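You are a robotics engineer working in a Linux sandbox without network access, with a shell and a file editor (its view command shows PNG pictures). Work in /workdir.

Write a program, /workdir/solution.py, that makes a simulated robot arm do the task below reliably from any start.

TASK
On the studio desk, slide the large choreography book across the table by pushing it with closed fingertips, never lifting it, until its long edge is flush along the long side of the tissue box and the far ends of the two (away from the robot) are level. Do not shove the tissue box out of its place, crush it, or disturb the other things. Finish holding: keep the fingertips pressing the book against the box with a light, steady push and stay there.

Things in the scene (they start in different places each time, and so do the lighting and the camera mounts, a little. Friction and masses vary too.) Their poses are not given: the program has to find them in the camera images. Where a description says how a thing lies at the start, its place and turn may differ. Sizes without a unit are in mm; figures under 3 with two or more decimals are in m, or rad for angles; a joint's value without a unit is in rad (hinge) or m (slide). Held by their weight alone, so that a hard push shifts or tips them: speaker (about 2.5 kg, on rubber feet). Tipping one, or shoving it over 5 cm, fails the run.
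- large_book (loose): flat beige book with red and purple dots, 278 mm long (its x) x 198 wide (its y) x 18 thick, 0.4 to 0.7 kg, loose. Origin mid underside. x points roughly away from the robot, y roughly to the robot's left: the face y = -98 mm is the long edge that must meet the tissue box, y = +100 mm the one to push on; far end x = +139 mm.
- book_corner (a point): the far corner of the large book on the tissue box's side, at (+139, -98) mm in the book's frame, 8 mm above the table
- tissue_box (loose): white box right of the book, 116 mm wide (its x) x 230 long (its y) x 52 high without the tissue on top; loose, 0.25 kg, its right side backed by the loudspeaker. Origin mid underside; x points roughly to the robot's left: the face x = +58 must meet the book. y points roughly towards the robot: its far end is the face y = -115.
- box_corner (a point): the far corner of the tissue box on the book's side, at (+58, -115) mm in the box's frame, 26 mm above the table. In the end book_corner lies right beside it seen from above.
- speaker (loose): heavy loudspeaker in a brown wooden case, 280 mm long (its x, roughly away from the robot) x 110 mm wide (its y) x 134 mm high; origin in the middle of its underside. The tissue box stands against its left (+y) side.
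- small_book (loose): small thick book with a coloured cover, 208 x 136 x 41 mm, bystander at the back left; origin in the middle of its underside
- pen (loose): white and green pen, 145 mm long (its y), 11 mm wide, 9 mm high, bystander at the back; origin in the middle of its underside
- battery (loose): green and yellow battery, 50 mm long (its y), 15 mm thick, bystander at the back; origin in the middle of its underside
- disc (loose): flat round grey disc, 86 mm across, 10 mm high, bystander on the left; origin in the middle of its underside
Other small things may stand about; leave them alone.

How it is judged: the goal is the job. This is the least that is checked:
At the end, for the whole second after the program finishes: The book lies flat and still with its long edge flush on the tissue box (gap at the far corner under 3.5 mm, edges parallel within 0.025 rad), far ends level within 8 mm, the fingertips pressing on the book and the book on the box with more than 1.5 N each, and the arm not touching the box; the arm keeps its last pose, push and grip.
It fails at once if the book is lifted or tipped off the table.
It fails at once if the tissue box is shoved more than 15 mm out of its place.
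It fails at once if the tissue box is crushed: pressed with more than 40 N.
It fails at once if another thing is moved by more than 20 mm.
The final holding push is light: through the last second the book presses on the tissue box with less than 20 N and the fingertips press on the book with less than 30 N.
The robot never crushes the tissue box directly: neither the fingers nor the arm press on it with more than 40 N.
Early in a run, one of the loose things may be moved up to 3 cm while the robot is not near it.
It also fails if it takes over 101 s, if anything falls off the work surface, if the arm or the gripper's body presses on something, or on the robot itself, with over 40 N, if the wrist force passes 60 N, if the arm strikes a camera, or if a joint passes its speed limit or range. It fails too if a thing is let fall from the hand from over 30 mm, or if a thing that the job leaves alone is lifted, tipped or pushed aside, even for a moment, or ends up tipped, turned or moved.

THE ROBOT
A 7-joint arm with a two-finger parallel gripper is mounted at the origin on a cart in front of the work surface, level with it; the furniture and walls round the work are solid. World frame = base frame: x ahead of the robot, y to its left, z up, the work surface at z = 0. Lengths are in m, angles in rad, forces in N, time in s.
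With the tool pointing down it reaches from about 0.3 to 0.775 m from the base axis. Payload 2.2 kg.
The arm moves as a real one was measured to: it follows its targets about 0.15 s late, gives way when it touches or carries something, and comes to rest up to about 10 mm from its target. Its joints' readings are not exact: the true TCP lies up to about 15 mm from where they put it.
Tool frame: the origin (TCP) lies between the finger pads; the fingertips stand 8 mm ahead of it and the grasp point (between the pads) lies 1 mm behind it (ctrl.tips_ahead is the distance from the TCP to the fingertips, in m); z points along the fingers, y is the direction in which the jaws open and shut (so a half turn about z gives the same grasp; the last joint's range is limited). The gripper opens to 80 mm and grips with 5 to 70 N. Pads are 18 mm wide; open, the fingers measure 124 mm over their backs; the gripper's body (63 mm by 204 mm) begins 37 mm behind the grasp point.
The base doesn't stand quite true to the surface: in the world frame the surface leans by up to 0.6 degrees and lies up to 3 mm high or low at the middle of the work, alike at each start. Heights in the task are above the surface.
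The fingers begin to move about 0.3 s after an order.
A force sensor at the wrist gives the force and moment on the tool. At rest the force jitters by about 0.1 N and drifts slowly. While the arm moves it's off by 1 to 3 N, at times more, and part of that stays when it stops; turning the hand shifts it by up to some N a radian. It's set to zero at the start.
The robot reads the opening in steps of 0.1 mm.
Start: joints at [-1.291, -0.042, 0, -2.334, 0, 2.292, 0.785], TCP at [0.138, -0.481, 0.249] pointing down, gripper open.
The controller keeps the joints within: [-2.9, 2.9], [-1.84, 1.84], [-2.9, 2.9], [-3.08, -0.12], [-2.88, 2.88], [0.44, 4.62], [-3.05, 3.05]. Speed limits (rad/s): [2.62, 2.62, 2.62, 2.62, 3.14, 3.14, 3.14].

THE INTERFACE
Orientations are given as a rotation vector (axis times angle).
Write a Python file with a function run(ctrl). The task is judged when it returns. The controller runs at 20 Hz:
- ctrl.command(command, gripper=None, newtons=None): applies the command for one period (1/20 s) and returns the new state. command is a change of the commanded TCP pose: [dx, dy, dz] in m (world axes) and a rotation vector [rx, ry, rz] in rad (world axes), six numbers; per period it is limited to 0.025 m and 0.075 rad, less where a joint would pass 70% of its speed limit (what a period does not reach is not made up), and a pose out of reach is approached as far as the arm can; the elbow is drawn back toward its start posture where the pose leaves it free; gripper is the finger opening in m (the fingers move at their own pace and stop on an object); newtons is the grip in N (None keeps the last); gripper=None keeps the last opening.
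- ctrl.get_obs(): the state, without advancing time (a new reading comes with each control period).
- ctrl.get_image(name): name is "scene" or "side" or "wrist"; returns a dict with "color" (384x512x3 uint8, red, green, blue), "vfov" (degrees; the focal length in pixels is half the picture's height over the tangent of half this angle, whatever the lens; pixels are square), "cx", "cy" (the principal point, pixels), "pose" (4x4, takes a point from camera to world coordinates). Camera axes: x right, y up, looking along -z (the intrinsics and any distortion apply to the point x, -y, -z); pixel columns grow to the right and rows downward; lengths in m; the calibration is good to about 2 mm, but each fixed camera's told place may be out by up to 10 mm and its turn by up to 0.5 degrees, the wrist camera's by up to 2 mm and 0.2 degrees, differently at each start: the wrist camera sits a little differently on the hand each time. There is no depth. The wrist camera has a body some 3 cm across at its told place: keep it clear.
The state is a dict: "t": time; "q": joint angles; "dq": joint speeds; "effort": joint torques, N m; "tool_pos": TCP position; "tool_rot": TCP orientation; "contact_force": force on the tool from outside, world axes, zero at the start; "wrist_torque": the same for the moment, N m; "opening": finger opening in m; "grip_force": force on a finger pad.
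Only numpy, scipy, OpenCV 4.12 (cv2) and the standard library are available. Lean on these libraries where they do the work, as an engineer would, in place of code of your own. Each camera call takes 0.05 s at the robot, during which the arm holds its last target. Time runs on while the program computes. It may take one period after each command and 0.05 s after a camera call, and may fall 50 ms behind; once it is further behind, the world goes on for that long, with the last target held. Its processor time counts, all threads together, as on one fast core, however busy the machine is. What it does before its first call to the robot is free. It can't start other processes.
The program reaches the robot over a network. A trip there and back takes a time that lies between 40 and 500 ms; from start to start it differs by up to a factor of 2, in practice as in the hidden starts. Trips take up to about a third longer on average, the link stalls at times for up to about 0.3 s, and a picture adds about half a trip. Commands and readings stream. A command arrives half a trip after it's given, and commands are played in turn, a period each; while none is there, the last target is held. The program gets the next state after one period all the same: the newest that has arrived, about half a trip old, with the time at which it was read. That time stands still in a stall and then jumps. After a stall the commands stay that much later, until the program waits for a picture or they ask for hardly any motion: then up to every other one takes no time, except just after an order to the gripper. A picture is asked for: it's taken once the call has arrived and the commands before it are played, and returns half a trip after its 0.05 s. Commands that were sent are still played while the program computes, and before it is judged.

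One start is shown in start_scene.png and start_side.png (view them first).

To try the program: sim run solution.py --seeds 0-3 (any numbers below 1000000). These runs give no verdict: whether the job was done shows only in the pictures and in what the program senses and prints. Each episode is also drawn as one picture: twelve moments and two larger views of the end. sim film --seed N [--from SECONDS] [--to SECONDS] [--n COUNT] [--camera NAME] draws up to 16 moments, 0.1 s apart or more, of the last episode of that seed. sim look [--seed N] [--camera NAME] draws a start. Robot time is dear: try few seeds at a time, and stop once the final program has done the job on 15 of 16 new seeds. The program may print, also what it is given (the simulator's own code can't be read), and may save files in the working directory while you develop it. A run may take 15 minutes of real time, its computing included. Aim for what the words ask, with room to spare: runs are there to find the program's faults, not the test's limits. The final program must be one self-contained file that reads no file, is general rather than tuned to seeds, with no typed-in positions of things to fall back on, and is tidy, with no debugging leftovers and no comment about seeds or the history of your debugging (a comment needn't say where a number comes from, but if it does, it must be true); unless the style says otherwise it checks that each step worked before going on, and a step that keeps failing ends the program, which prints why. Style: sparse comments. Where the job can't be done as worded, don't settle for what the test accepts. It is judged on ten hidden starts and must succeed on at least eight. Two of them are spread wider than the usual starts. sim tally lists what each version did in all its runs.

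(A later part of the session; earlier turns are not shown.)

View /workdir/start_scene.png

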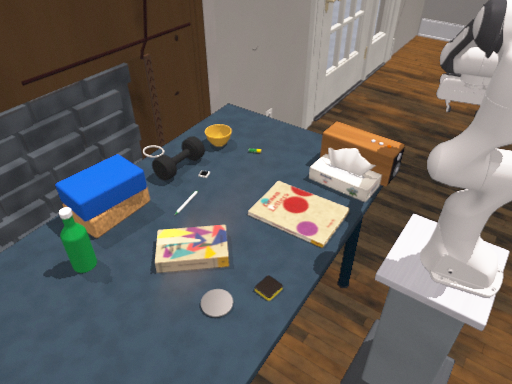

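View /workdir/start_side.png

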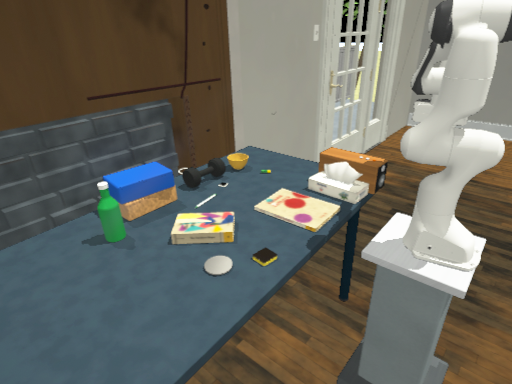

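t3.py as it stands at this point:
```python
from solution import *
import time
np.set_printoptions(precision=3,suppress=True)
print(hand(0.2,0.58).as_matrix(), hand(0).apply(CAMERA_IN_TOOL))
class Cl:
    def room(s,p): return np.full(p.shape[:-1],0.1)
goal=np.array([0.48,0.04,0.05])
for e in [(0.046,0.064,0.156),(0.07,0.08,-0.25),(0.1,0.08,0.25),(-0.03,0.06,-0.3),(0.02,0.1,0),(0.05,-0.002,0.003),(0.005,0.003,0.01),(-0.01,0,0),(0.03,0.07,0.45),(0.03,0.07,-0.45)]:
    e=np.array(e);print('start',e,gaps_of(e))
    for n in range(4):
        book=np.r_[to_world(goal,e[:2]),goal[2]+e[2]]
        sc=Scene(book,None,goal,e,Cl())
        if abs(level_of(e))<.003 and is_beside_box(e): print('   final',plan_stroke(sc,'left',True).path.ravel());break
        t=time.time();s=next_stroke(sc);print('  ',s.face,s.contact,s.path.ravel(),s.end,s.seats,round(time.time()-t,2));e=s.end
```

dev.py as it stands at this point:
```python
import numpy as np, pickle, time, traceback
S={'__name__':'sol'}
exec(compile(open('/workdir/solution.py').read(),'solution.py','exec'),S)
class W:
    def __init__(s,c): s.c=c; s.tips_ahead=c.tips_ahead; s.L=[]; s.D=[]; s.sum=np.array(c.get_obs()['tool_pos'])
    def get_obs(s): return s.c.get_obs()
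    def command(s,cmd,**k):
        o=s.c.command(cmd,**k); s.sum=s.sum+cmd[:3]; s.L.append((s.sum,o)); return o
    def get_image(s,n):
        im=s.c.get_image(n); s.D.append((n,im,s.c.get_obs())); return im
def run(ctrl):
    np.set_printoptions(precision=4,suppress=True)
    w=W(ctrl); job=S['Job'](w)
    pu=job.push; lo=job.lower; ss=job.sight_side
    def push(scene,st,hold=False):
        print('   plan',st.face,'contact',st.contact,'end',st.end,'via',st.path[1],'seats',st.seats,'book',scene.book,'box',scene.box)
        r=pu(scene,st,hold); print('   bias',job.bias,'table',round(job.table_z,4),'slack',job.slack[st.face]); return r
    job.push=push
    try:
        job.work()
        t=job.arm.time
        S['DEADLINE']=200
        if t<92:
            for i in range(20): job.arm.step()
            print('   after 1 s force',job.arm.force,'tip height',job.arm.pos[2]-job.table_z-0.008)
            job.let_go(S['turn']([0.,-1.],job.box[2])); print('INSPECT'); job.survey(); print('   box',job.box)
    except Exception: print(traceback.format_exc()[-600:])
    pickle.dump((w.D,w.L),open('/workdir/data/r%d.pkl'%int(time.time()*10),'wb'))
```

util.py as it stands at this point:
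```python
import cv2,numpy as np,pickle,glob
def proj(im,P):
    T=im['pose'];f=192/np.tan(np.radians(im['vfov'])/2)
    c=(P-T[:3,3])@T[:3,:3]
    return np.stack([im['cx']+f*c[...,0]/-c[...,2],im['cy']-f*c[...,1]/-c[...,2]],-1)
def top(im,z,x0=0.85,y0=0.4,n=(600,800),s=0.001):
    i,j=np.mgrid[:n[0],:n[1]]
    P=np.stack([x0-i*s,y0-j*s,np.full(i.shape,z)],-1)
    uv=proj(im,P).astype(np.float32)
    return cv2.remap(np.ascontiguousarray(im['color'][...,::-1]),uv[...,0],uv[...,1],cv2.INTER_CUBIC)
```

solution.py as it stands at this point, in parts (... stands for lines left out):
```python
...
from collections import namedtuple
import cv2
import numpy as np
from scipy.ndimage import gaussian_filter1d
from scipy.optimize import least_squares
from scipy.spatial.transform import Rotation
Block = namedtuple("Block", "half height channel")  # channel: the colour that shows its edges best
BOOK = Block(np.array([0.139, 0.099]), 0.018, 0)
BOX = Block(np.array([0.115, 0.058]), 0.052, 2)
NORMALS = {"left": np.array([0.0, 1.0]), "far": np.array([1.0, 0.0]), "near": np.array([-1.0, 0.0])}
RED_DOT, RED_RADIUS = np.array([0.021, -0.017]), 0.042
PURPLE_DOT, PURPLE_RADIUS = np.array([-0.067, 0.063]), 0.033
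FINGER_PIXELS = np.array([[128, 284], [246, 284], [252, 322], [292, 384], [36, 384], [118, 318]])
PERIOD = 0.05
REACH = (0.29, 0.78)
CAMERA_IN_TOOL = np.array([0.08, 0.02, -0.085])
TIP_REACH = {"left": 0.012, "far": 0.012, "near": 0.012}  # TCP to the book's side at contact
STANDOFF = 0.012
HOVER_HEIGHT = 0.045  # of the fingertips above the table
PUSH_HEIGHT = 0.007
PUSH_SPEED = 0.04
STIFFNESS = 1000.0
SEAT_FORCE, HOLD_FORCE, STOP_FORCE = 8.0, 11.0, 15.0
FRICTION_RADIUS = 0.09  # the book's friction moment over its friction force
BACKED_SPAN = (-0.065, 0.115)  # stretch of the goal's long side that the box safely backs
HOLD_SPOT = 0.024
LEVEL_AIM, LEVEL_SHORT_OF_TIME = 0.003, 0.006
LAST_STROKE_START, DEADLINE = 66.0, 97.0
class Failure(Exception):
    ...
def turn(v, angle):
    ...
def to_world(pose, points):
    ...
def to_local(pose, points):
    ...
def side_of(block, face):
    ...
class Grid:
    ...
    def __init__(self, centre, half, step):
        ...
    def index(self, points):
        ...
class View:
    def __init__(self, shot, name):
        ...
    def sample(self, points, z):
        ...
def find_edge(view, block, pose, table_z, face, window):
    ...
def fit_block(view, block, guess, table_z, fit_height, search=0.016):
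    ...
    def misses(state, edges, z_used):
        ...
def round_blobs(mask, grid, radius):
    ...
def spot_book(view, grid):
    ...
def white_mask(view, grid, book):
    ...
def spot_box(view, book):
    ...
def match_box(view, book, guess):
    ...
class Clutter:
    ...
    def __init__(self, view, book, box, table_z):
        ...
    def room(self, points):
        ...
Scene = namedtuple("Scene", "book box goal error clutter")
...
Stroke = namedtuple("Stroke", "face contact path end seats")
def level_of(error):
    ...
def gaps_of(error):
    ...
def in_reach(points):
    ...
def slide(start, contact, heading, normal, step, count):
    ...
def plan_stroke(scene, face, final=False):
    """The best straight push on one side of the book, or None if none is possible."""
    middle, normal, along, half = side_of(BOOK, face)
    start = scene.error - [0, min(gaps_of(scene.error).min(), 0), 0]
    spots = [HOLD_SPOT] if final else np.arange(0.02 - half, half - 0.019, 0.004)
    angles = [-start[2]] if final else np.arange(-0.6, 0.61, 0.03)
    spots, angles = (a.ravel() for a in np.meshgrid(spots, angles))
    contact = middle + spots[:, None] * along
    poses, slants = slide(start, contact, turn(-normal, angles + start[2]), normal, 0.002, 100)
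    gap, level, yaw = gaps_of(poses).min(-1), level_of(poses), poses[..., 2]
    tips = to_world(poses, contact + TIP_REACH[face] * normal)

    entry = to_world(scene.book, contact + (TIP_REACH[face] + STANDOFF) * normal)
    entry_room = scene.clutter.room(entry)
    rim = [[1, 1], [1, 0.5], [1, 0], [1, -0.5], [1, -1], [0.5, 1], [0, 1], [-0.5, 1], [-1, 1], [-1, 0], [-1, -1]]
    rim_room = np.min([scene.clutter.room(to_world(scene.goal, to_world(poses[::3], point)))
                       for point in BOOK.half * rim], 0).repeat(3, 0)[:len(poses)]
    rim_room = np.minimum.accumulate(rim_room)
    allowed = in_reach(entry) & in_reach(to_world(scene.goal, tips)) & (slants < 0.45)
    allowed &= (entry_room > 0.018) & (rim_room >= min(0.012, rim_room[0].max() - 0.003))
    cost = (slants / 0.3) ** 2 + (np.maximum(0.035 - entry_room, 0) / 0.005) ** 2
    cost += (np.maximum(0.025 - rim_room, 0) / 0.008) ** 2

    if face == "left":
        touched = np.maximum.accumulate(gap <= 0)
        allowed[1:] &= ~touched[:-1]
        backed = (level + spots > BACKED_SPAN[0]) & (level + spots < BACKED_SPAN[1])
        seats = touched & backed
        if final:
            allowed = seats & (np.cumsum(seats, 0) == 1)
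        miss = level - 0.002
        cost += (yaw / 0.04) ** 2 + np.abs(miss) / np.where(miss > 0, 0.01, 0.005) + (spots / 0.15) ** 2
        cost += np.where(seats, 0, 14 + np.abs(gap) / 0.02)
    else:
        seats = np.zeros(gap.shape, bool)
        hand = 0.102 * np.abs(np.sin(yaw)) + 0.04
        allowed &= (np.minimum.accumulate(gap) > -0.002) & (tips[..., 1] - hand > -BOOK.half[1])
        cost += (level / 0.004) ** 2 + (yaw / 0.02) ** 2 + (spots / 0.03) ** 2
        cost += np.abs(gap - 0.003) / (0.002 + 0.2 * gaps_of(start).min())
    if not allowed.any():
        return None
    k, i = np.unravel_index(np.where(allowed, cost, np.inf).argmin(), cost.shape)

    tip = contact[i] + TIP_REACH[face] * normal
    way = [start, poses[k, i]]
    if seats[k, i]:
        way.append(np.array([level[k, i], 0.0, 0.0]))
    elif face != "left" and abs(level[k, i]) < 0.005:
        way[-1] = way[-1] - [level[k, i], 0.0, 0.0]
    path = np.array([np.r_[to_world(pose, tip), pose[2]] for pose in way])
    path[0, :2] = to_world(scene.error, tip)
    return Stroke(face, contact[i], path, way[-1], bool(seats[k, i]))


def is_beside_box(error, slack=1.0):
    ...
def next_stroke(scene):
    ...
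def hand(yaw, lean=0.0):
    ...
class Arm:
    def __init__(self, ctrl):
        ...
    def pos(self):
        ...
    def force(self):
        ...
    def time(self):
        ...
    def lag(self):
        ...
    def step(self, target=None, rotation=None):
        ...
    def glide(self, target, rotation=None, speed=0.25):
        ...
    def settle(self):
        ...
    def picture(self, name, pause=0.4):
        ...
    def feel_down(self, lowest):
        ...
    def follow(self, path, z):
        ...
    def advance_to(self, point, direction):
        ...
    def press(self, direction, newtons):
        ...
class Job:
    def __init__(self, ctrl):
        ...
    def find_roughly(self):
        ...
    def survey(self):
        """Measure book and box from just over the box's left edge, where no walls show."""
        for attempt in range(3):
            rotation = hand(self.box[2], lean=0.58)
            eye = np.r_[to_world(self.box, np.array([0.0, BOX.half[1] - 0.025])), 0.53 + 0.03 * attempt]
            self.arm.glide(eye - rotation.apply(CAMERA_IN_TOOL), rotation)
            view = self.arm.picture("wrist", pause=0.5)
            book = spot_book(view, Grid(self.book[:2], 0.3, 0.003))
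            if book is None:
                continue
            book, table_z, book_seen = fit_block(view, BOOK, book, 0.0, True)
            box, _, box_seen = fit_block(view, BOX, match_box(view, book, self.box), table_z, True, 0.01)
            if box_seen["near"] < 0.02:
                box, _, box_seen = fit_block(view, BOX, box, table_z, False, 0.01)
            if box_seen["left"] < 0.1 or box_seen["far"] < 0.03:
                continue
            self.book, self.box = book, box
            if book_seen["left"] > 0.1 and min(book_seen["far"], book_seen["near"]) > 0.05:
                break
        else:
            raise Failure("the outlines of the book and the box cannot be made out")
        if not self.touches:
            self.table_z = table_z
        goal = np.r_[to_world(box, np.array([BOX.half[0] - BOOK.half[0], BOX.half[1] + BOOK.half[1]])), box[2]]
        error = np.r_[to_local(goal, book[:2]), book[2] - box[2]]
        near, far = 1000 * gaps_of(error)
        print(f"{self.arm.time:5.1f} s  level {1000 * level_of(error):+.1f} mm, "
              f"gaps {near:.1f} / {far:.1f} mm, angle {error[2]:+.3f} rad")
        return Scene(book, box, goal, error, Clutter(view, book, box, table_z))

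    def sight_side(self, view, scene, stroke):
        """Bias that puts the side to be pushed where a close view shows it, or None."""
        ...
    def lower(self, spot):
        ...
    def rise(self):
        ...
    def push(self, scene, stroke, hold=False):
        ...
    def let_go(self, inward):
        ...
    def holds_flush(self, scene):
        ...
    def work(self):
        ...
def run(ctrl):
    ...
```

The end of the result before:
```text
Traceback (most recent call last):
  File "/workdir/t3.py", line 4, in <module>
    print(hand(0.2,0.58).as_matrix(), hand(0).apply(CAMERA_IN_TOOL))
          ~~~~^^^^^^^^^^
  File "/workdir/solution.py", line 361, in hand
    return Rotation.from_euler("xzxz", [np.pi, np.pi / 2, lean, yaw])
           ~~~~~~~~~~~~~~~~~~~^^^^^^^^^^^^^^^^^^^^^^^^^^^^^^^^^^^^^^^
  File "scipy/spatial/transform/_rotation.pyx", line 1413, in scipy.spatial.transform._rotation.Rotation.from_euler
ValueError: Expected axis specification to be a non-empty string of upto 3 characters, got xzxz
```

```bash
cd /workdir; sed -i 's/    return Rotation.from_euler("xzxz", .*/    return Rotation.from_euler("xz", [lean, yaw]) * Rotation.from_euler("xz", [np.pi, np.pi \/ 2])/' solution.py; python3 t3.py
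```

```text
[[-0.166  0.98  -0.109]
 [ 0.82   0.199  0.537]
 [ 0.548  0.    -0.836]] [0.02  0.08  0.085]
start [0.046 0.064 0.156] [0.041 0.077]
   left [0.049 0.099] [ 0.077  0.181  0.156  0.084  0.11  -0.013  0.081  0.111  0.   ] [0.032 0.    0.   ] True 0.16
   far [ 0.139 -0.015] [ 0.183 -0.015  0.     0.151 -0.012 -0.003] [ 0.     0.003 -0.003] False 0.09
   final [ 0.025  0.114 -0.003  0.025  0.11  -0.008  0.023  0.111  0.   ]
start [ 0.07  0.08 -0.25] [0.112 0.059]
   left [0.013 0.099] [ 0.11   0.184 -0.25   0.042  0.112 -0.012  0.039  0.111  0.   ] [0.026 0.    0.   ] True 0.15
   far [ 0.139 -0.015] [ 0.177 -0.015  0.     0.151 -0.012  0.002] [-0.     0.003  0.002] False 0.1
   final [ 0.024  0.114  0.002  0.024  0.11  -0.003  0.023  0.111  0.   ]
start [0.1  0.08 0.25] [0.041 0.087]
   far [0.139 0.013] [ 0.243  0.13   0.25   0.151  0.054 -0.004] [ 0.     0.041 -0.004] False 0.1
   left [-0.003  0.099] [-0.002  0.152 -0.004 -0.002  0.11   0.004 -0.002  0.111  0.   ] [0.001 0.    0.   ] True 0.14
   final [ 0.025  0.111  0.     0.025  0.109 -0.003  0.025  0.111  0.   ]
start [-0.03  0.06 -0.3 ] [0.074 0.012]
   left [-0.083  0.099] [-0.076  0.191 -0.3   -0.103  0.11   0.017] [-0.018  0.     0.017] False 0.14
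   near [-0.139 -0.007] [-0.169 -0.009  0.017 -0.151 -0.004  0.002] [-0.     0.003  0.002] False 0.1
   final [ 0.024  0.114  0.002  0.024  0.11  -0.003  0.023  0.111  0.   ]
start [0.02 0.1  0.  ] [0.1 0.1]
   left [0.017 0.099] [ 0.037  0.211  0.     0.022  0.112 -0.015  0.019  0.111  0.   ] [0.002 0.    0.   ] True 0.15
   final [ 0.026  0.111  0.     0.026  0.109 -0.003  0.026  0.111  0.   ]
start [ 0.05  -0.002  0.003] [-0.002 -0.002]
   far [ 0.139 -0.007] [ 0.201 -0.009  0.003  0.151 -0.005 -0.003] [ 0.     0.003 -0.003] False 0.1
   final [ 0.025  0.114 -0.003  0.025  0.112 -0.005  0.023  0.111  0.   ]
start [0.005 0.003 0.01 ] [0.002 0.004]
   far [ 0.139 -0.011] [ 0.156 -0.006  0.01   0.151 -0.008  0.   ] [-0.     0.003  0.   ] False 0.1
   final [ 0.024  0.114  0.     0.024  0.11  -0.005  0.023  0.111  0.   ]
start [-0.01  0.    0.  ] [0. 0.]
   near [-0.139 -0.011] [-0.161 -0.011  0.    -0.151 -0.01  -0.001] [ 0.     0.001 -0.001] False 0.11
   final [ 0.024  0.112 -0.001  0.024  0.11  -0.003  0.023  0.111  0.   ]
start [0.03 0.07 0.45] [0.001 0.112]
   left [0.077 0.099] [ 0.051  0.203  0.45   0.116  0.112 -0.034  0.109  0.111  0.   ] [0.032 0.    0.   ] True 0.16
   far [ 0.139 -0.015] [ 0.183 -0.015  0.     0.151 -0.012 -0.003] [ 0.     0.003 -0.003] False 0.11
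   final [ 0.025  0.114 -0.003  0.025  0.11  -0.008  0.023  0.111  0.   ]
start [ 0.03  0.07 -0.45] [0.118 0.006]
   left [-0.059  0.099] [ 0.025  0.196 -0.45  -0.047  0.111  0.025 -0.041  0.111  0.   ] [0.018 0.    0.   ] True 0.16
   far [ 0.139 -0.019] [ 0.169 -0.019  0.     0.151 -0.016  0.001] [-0.     0.003  0.001] False 0.1
   final [ 0.024  0.114  0.001  0.024  0.11  -0.004  0.023  0.111  0.   ]
```

```bash
cd /workdir; python3 - <<'E'
s=open('solution.py').read()
s=s.replace("    start = scene.error - [0, min(gaps_of(scene.error).min(), 0), 0]\n","    start = scene.error\n")
s=s.replace("    path[0, :2] = to_world(scene.error, tip)\n","")
s=s.replace('''angle {error[2]:+.3f} rad")
        return Scene''','''angle {error[2]:+.3f} rad")
        overlap = min(gaps_of(error).min(), 0.0)  # can only be an error of measurement
        goal[:2] = to_world(goal, np.array([0.0, overlap]))
        error[1] -= overlap
        return Scene''')
open('solution.py','w').write(s)
E
rm head.py tail.py part1.py; sim run dev.py --seeds 2-3
```

```text
seed 2: ran (37.38 s, 0.44 s of it while the program computed)
  peaks (forces smoothed over 0.04 s; joint_speed as a share of its limit): {'wrist_N': 10.62, 'joint_speed': 0.38}
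  printed:
      5.2 s  level +25.1 mm, gaps 112.1 / 78.0 mm, angle -0.147 rad
       plan left contact [0.017 0.099] end [0.0043 0.     0.    ] via [ 0.0219  0.1101 -0.0029] seats True book [ 0.5473  0.1022 -0.2745] box [ 0.4985 -0.1442 -0.1273]
     17.3 s  pushed the left side with 6.6 N, +3.8 mm past the planned end
       bias [0.0072 0.0153] table 0.006 slack 0.0
     20.7 s  level +1.3 mm, gaps -4.8 / -4.8 mm, angle +0.000 rad
       plan left contact [0.024 0.099] end [0.0008 0.     0.    ] via [ 0.0253  0.109  -0.0024] seats True book [ 0.4971  0.0113 -0.1271] box [ 0.5003 -0.1425 -0.1273]
     30.3 s  pushed the left side with 10.3 N, +0.3 mm past the planned end
       bias [0.0068 0.0144] table 0.0054 slack 0.0
     31.5 s  holding with 10.2 to 10.5 N, angle -0.006 rad
    done: the book is held against the box
       after 1 s force [ 2.0585 10.3166 -1.8696] tip height 0.003931178864956636
    INSPECT
     35.9 s  level +1.3 mm, gaps -5.0 / -4.5 mm, angle +0.002 rad
       box [ 0.5002 -0.1428 -0.1265]
seed 3: ran (51.2 s, 0.62 s of it while the program computed)
  peaks (forces smoothed over 0.04 s; joint_speed as a share of its limit): {'wrist_N': 19.4, 'joint_speed': 0.44}
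  printed:
      5.1 s  level +33.9 mm, gaps 97.6 / 63.6 mm, angle -0.148 rad
       plan left contact [0.029 0.099] end [0.0073 0.     0.    ] via [ 0.0371  0.1108 -0.0036] seats True book [ 0.4202  0.1455 -0.0107] box [ 0.4267 -0.0908  0.1376]
     17.9 s  pushed the left side with 9.0 N, +5.5 mm past the planned end
       bias [0.0073 0.018 ] table 0.0039 slack 0.0
     21.3 s  level +5.1 mm, gaps -4.8 / -5.4 mm, angle -0.003 rad
       plan far contact [ 0.139 -0.003] end [-0.      0.0007  0.    ] via [ 0.151  -0.0023  0.    ] seats False book [0.3904 0.0596 0.1233] box [ 0.428  -0.0888  0.1263]
     30.2 s  pushed the far side with 1.5 N, -0.2 mm past the planned end
       bias [0.0037 0.0175] table 0.0057 slack 0.0
     33.5 s  level -1.5 mm, gaps -5.1 / -4.4 mm, angle +0.003 rad
       plan left contact [0.024 0.099] end [-0.002  0.     0.   ] via [0.0219 0.1093 0.0005] seats True book [0.3829 0.0584 0.1275] box [ 0.4274 -0.0894  0.1245]
     43.9 s  pushed the left side with 10.2 N, +1.9 mm past the planned end
       bias [0.0065 0.0171] table 0.0033 slack 0.0
     45.2 s  holding with 10.8 to 11.3 N, angle +0.011 rad
    done: the book is held against the box
       after 1 s force [-3.6311 10.5408 -1.1776] tip height 0.003792052517277402
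    INSPECT
     49.6 s  level -1.7 mm, gaps -4.6 / -4.6 mm, angle -0.000 rad
       box [ 0.4285 -0.0905  0.1372]
seed 2 drawn, picture: /workdir/pics/film_5_2.png
seed 3 drawn, picture: /workdir/pics/film_5_3.png
2 run
```

View /workdir/pics/film_5_3.png

```bash
cd /workdir; cat > show.py <<'E'
import sys
from util import *
from scipy.spatial.transform import Rotation as R
np.set_printoptions(precision=1,suppress=True,linewidth=200)
f=sorted(glob.glob('data/r*'))[int(sys.argv[1])]
D,L=pickle.load(open(f,'rb'))
if len(sys.argv)>2:
  for i,(p,o) in enumerate(L):
    if i%4==0 and float(sys.argv[2])<o['t']<float(sys.argv[3]): print(round(o['t'],2),p*1e3,o['tool_pos']*1e3,o['contact_force'])
im=[d[1]['color'][...,::-1] for d in D]
while len(im)%3: im.append(im[0]*0)
cv2.imwrite('m.png',np.vstack([np.hstack(im[i:i+3]) for i in range(0,len(im),3)]))
E
python3 show.py -1 5 32
```

View /workdir/m.png

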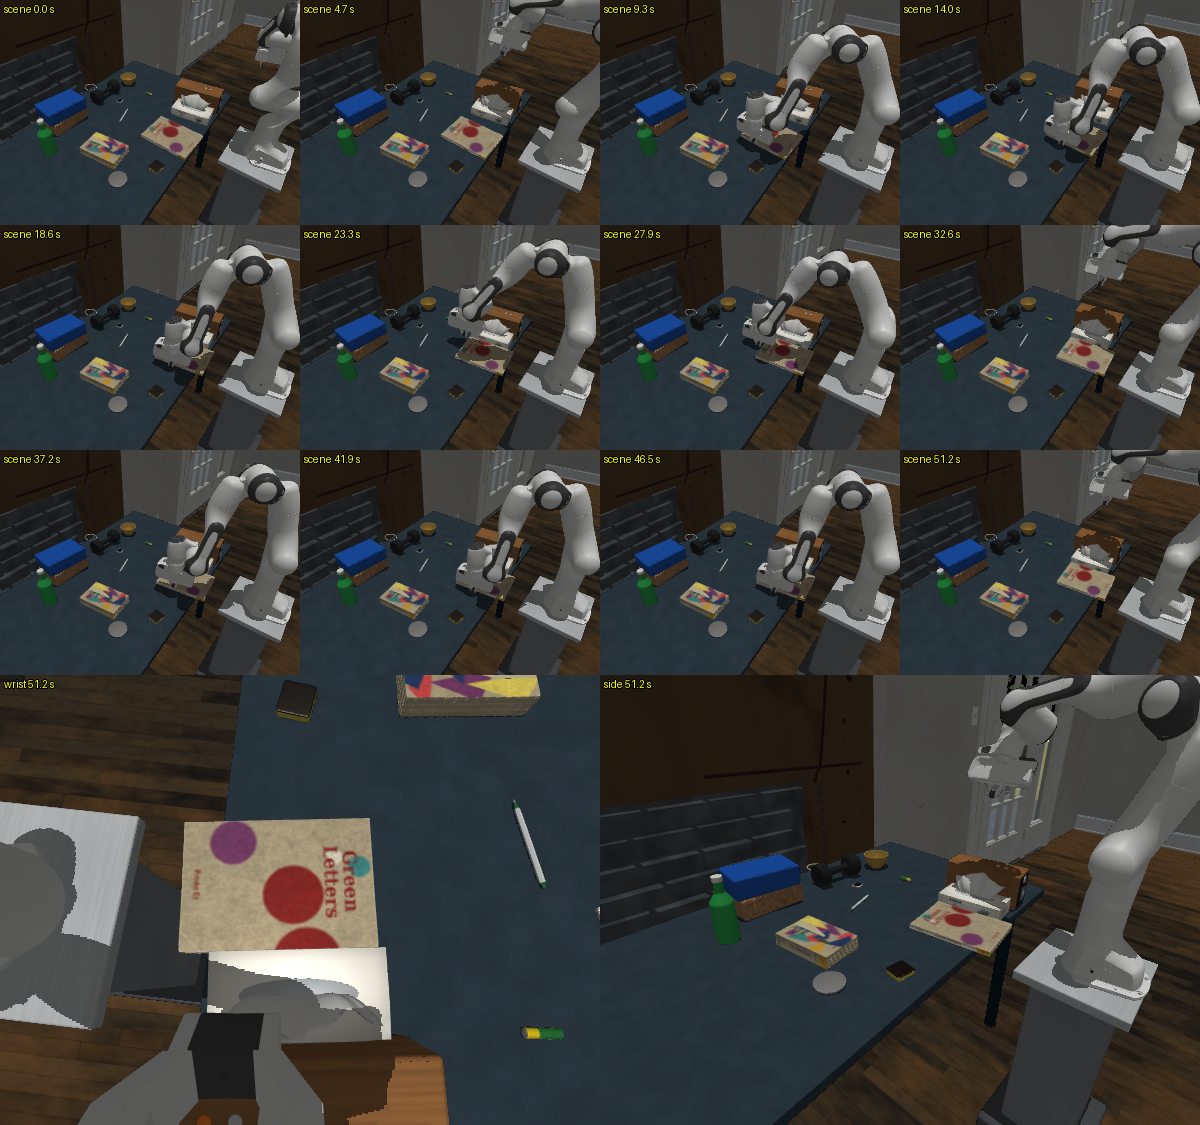

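```text
5.5 [413.9 -63.7 410. ] [412.8 -70.2 412. ] [-0.5 -0.2 -0.5]
5.71 [416.1 -43.6 388.3] [412.8 -70.2 412. ] [-0.4 -0.2 -0.4]
5.91 [419.9  -9.4 351.4] [413.1 -67.4 410.9] [-1.3 -0.7  0.3]
6.08 [424.8  35.5 303. ] [412.8 -54.  398.8] [-0.5 -1.9  0.7]
6.28 [430.5  86.7 247.8] [417.4 -20.3 363.1] [-0.8  0.6  0.3]
6.47 [436.3 139.2 191.2] [420.6  20.3 321.3] [-0.  -1.8 -0.5]
6.62 [441.7 187.9 138.7] [422.4  59.5 280.2] [0.4 1.5 1. ]
6.88 [446.1 227.9  95.6] [425.3 124.6 212.7] [-1.3 -0.2 -1.4]
7.11 [449.1 255.4  65.9] [427.9 178.3 152. ] [ 1.6  1.1 -0.9]
7.27 [450.5 267.7  52.6] [431.8 213.6 117.1] [-0.2  0.4 -1.5]
7.49 [450.5 268.2  52.1] [438.  244.6  78.7] [ 0.8 -0.3 -0.1]
7.69 [450.5 268.2  52.1] [441.9 262.5  59. ] [-0.9 -0.2 -1.1]
7.88 [450.5 268.2  52.1] [445.  267.3  52.8] [-0.4 -0.3  0. ]
8.59 [460.1 279.8  52.1] [447.4 265.3  52.7] [-0.4 -0.4 -0.4]
8.78 [465.1 286.   50.6] [447.5 265.2  52.7] [-0.5 -0.2 -0.3]
8.99 [465.1 286.   40. ] [452.8 271.1  55.9] [ 0.5 -1.7 -0.1]
9.22 [465.1 286.   25.8] [462.5 284.3  55.2] [-0.3  0.6  0.2]
9.42 [465.1 286.   17.5] [461.1 281.2  44.1] [-1.4 -0.1  0. ]
9.62 [465.1 286.   14.7] [459.5 280.2  32. ] [-0.7 -0.5  0.1]
9.79 [465.1 286.   11.5] [459.6 280.6  22.1] [-0.8  0.1 -0.5]
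10.03 [465.1 286.    8.3] [460.7 281.2  18.1] [-0.4 -0.1 -0.2]
10.16 [465.1 286.    5.1] [460.5 281.3  17. ] [-0.4 -0.3 -0.3]
10.43 [465.1 286.    1.9] [460.2 281.2  12.5] [-1.  -0.4 -0.5]
10.63 [465.1 286.    1.1] [460.2 281.3  12.1] [-5.  -2.8  9.8]
10.83 [465.1 286.    1.1] [460.1 281.3  12. ] [-4.9 -2.9 12.3]
10.99 [465.1 286.    1.1] [460.1 281.3  12. ] [-5.3 -3.4 14.2]
11.22 [465.1 286.    3. ] [460.1 281.3  11.9] [-6.1 -3.7 16. ]
11.42 [465.1 286.   20.9] [460.1 281.4  11.9] [-6.  -4.  15.9]
11.62 [465.1 286.   20.9] [460.1 281.4  12. ] [-5.9 -3.8 14.5]
11.83 [465.1 286.   20.9] [462.5 283.   13.9] [-0.3 -0.3 -1.1]
12.01 [465.1 286.   20.9] [465.3 284.8  17.3] [-0.1 -0.3 -0.3]
12.22 [464.  284.4  21. ] [465.3 284.9  17.3] [-0.5 -0.4 -0.4]
12.41 [459.4 278.   21.2] [465.3 284.9  17.3] [-0.2 -0.5 -0.3]
12.59 [455.2 271.5  21.4] [465.3 284.8  17.2] [-0.5 -0.2 -0.5]
12.82 [451.2 264.8  21.6] [463.9 281.   15.7] [-0.4 -0.4 -0.6]
12.99 [447.1 258.2  22.1] [459.9 275.5  14.7] [ 0.  -0.1 -0.3]
13.18 [443.1 251.6  22.5] [456.3 271.   15.6] [ 0.7  1.1 -1.3]
13.43 [439.1 244.9  22.9] [451.1 263.5  15.6] [ 0.   0.6 -0.6]
13.62 [435.1 238.2  23.3] [446.9 257.2  15.8] [ 0.1  0.2 -2.1]
13.83 [431.2 231.4  23.7] [442.4 249.8  16.2] [ 0.6  0.8 -1. ]
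14.03 [427.3 224.7  24. ] [438.4 243.1  16.6] [-0.7  1.6 -1. ]
14.21 [423.4 218.   24.3] [434.9 237.2  16.9] [-0.4  0.8 -1.3]
14.41 [419.5 211.2  24.5] [430.9 230.4  17.2] [ 0.3  0.9 -1.3]
14.6 [415.5 204.5  24.7] [427.1 223.9  17.5] [-0.1  0.5 -1.3]
14.79 [411.6 197.8  24.8] [423.3 217.5  17.7] [-0.1  1.  -1.4]
14.93 [410.1 190.4  25. ] [420.5 212.7  17.9] [-0.5  0.6 -1. ]
15.2 [410.1 190.4  25. ] [415.2 203.8  18.1] [ 0.2  1.  -0.9]
15.38 [410.1 190.4  25. ] [412.8 199.5  18.6] [ 0.5  1.1 -1.2]
15.62 [410.1 190.4  25. ] [411.  194.4  18.9] [ 0.3  1.  -0.9]
15.81 [410.1 190.4  25. ] [410.9 192.   19. ] [-0.1  0.7 -1.1]
15.99 [410.6 186.8  25. ] [410.8 192.   19.1] [-0.1  0.8 -1.4]
16.19 [411.1 183.3  25. ] [410.8 192.   19.1] [-0.2  0.9 -1.2]
16.41 [411.1 183.3  25. ] [410.8 192.   19.1] [-0.3  1.  -1.2]
16.62 [411.1 183.3  25. ] [410.9 190.6  19.1] [-2.   4.  -0.4]
16.78 [411.1 183.3  25. ] [410.  189.2  19.1] [-1.6  3.6 -1.4]
17.02 [411.1 182.8  25. ] [409.8 189.1  19.1] [-1.9  4.1 -1.3]
17.23 [411.6 179.6  25. ] [409.8 189.1  19.1] [-2.3  4.6 -1.1]
17.43 [411.6 179.6  25. ] [409.8 189.   19.1] [-2.6  5.1 -1.1]
17.62 [411.6 179.6  25. ] [409.8 189.   19.1] [-2.7  6.  -1.3]
17.81 [411.6 179.6  25. ] [409.8 188.8  19.1] [-3.2  8.3 -1.3]
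18.03 [409.7 193.5  25. ] [409.8 188.8  19.1] [-3.3  8.6 -1.2]
18.23 [408.6 200.8  32.9] [409.8 188.8  19.1] [-3.   8.  -1.3]
18.43 [408.6 200.8  71. ] [409.3 190.9  19.6] [-0.7 -0.6 -0.4]
18.62 [408.6 198.7  81.5] [409.6 199.7  24.3] [-0.4  0.3 -1.7]
18.82 [408.4 181.9 101.4] [418.6 203.8  52.3] [-0.4 -0.6 -0.2]
19.03 [408.  150.5 139. ] [416.3 201.7  78.7] [-0.4  0.   1. ]
19.2 [407.5 108.1 189.5] [413.2 195.4  83.4] [-0.4  0.6 -1.5]
19.38 [406.9  59.9 247. ] [419.7 171.5 103.6] [ 0.5 -1.4 -1.3]
19.6 [406.3  11.7 304.5] [424.2 127.8 154.2] [ 0.7 -0.   0.4]
19.82 [405.7 -30.7 355. ] [420.5  71.2 220.1] [ 1.9 -3.8 -0.4]
20.02 [405.3 -62.1 392.5] [414.1  24.  277.4] [-1.5 -0.7  0.2]
20.23 [405.1 -78.9 412.5] [409.1 -23.  335.5] [-1.1 -0.   0.5]
20.43 [405.1 -81.  415.1] [405.1 -57.5 379.2] [-0.2 -2.  -0. ]
20.63 [405.1 -81.  415.1] [402.2 -77.3 407.3] [-0.2 -0.7 -0.2]
20.83 [405.1 -81.  415.1] [404.1 -82.5 413.1] [ 0.  -0.7  0. ]
21.68 [410.  -75.4 403.6] [405.  -82.2 412.1] [-0.3 -0.3 -0.1]
21.87 [424.2 -59.3 370.8] [405.  -82.2 412. ] [-0.3 -0.5 -0.3]
22.05 [445.8 -34.8 320.8] [405.8 -79.5 409.7] [ 0.3 -0.6 -0.4]
22.25 [472.1  -5.  260. ] [415.3 -65.6 386.1] [-1.9 -0.   1.2]
22.48 [499.7  26.4 196.1] [437.3 -40.2 331.5] [-2.3 -0.5  2.1]
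22.67 [525.1  55.2 137.3] [460.1 -10.8 275.5] [-0.3 -0.9  1.6]
22.85 [545.   77.9  91.1] [483.3  20.1 218.5] [ 1.1 -0.5 -0.1]
23.08 [557.   91.5  63.4] [509.   53.3 148.2] [-1.7  1.2 -1.1]
23.24 [559.8  94.7  56.9] [526.5  72.4 109.2] [-0.   0.4 -0.8]
23.48 [559.8  94.7  56.9] [545.8  93.   67.2] [ 0.2  1.2 -1.5]
23.64 [559.8  94.7  56.9] [552.7  96.3  56.6] [ 0.2  0.3 -0.7]
24.31 [559.6  94.5  56.9] [556.3  94.8  57.3] [-0.4 -0.2 -0.4]
24.54 [559.1  94.   55.2] [556.3  94.7  57.3] [-0.3 -0.1 -0.2]
24.67 [559.1  94.   43.3] [556.3  94.8  57.3] [-0.2 -0.1 -0.1]
24.94 [559.1  94.   28.5] [556.3  94.7  57.3] [-0.2 -0.  -0. ]
25.12 [559.1  94.   21.9] [554.5  94.1  52.1] [-0.1  0.5 -0.6]
25.27 [559.1  94.   18.7] [552.4  93.   41. ] [ 0.5 -0.3 -0.4]
25.53 [559.1  94.   15.5] [552.3  92.6  24. ] [ 0.1 -0.5 -0.7]
25.74 [559.1  94.   12.3] [553.5  92.8  22.5] [-0.3  0.  -0.1]
25.94 [559.1  94.    9.1] [553.   92.6  20.1] [-0.2 -0.7 -0.5]
26.11 [559.1  94.    5.9] [552.9  92.6  17.1] [-0.5  0.3 -0.4]
26.33 [559.1  94.    2.7] [553.1  92.6  13.8] [-5.4 -1.3  8.2]
26.52 [559.1  94.    2.7] [553.1  92.6  13.8] [-5.  -0.9  7.5]
26.72 [559.1  94.    2.7] [553.1  92.6  13.7] [-5.  -0.9  9.2]
26.92 [559.1  94.    2.7] [553.1  92.6  13.7] [-5.2 -1.  10. ]
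27.13 [559.1  94.   15.8] [553.   92.6  13.7] [-5.5 -1.1 10.8]
27.32 [559.1  94.   22.7] [553.   92.6  13.6] [-5.5 -1.  11.2]
27.51 [559.1  94.   22.7] [553.2  92.6  13.8] [-5.2 -0.8  5.9]
27.73 [559.1  94.   22.7] [558.9  93.6  18.4] [ 0.3 -0.4  0.3]
27.86 [559.1  94.   22.7] [559.4  93.7  19.2] [-0.3 -0.4 -0.3]
28.14 [554.1  93.7  22.8] [559.4  93.7  19.2] [-0.  -0.4 -0.3]
28.32 [547.3  93.3  23. ] [559.4  93.6  19.2] [-0.2 -0.4 -0.4]
28.53 [540.5  93.4  23.2] [558.8  93.7  18.9] [ 0.  -0.3 -0.2]
28.73 [540.5  93.4  23.2] [552.8  93.4  16.7] [ 0.1 -0.3 -0.3]
28.94 [540.5  93.4  23.2] [545.7  93.1  17.3] [ 0.8 -0.6 -1.4]
29.14 [540.5  93.4  23.2] [543.7  93.3  18.1] [ 1.2 -0.1 -1. ]
29.28 [539.8  93.3  23.2] [543.7  93.3  18.1] [ 1. -0. -1.]
29.52 [535.7  92.8  23.2] [543.7  93.3  18.1] [ 1.1  0.  -1.1]
29.74 [535.7  92.8  23.2] [543.5  93.3  18.1] [ 1.9  0.2 -0.6]
29.94 [535.7  92.8  23.2] [540.3  92.8  18. ] [ 1.6 -0.3 -0.3]
30.11 [535.7  92.8  23.2] [539.1  92.7  18.1] [ 1.4 -0.  -0.8]
30.32 [543.3  93.7  23.2] [539.1  92.7  18.1] [ 1.1 -0.2 -0.6]
30.49 [550.9  94.7  31.6] [539.1  92.7  18.1] [ 1.2 -0.1 -0.6]
30.68 [550.9  94.7  72.3] [539.2  92.7  18.1] [ 0.3 -0.2 -0.5]
30.89 [549.6  93.1  83.7] [549.1  94.2  24. ] [ 1.  -0.6 -0.2]
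31.09 [539.5  80.9 107.2] [558.2  96.   44.6] [ 0.3 -0.3 -1.3]
31.29 [520.6  58.3 150.9] [560.4  96.7  80.4] [1.  0.6 1.6]
31.53 [495.7  28.4 208.5] [551.8  85.4  90.1] [-0.   1.9 -1.7]
31.73 [468.5  -4.4 271.7] [542.7  61.4 125.9] [ 0.2 -0.5 -1.7]
31.93 [442.6 -35.4 331.5] [521.3  30.8 183.4] [ 0.1 -0.3 -2.2]
```

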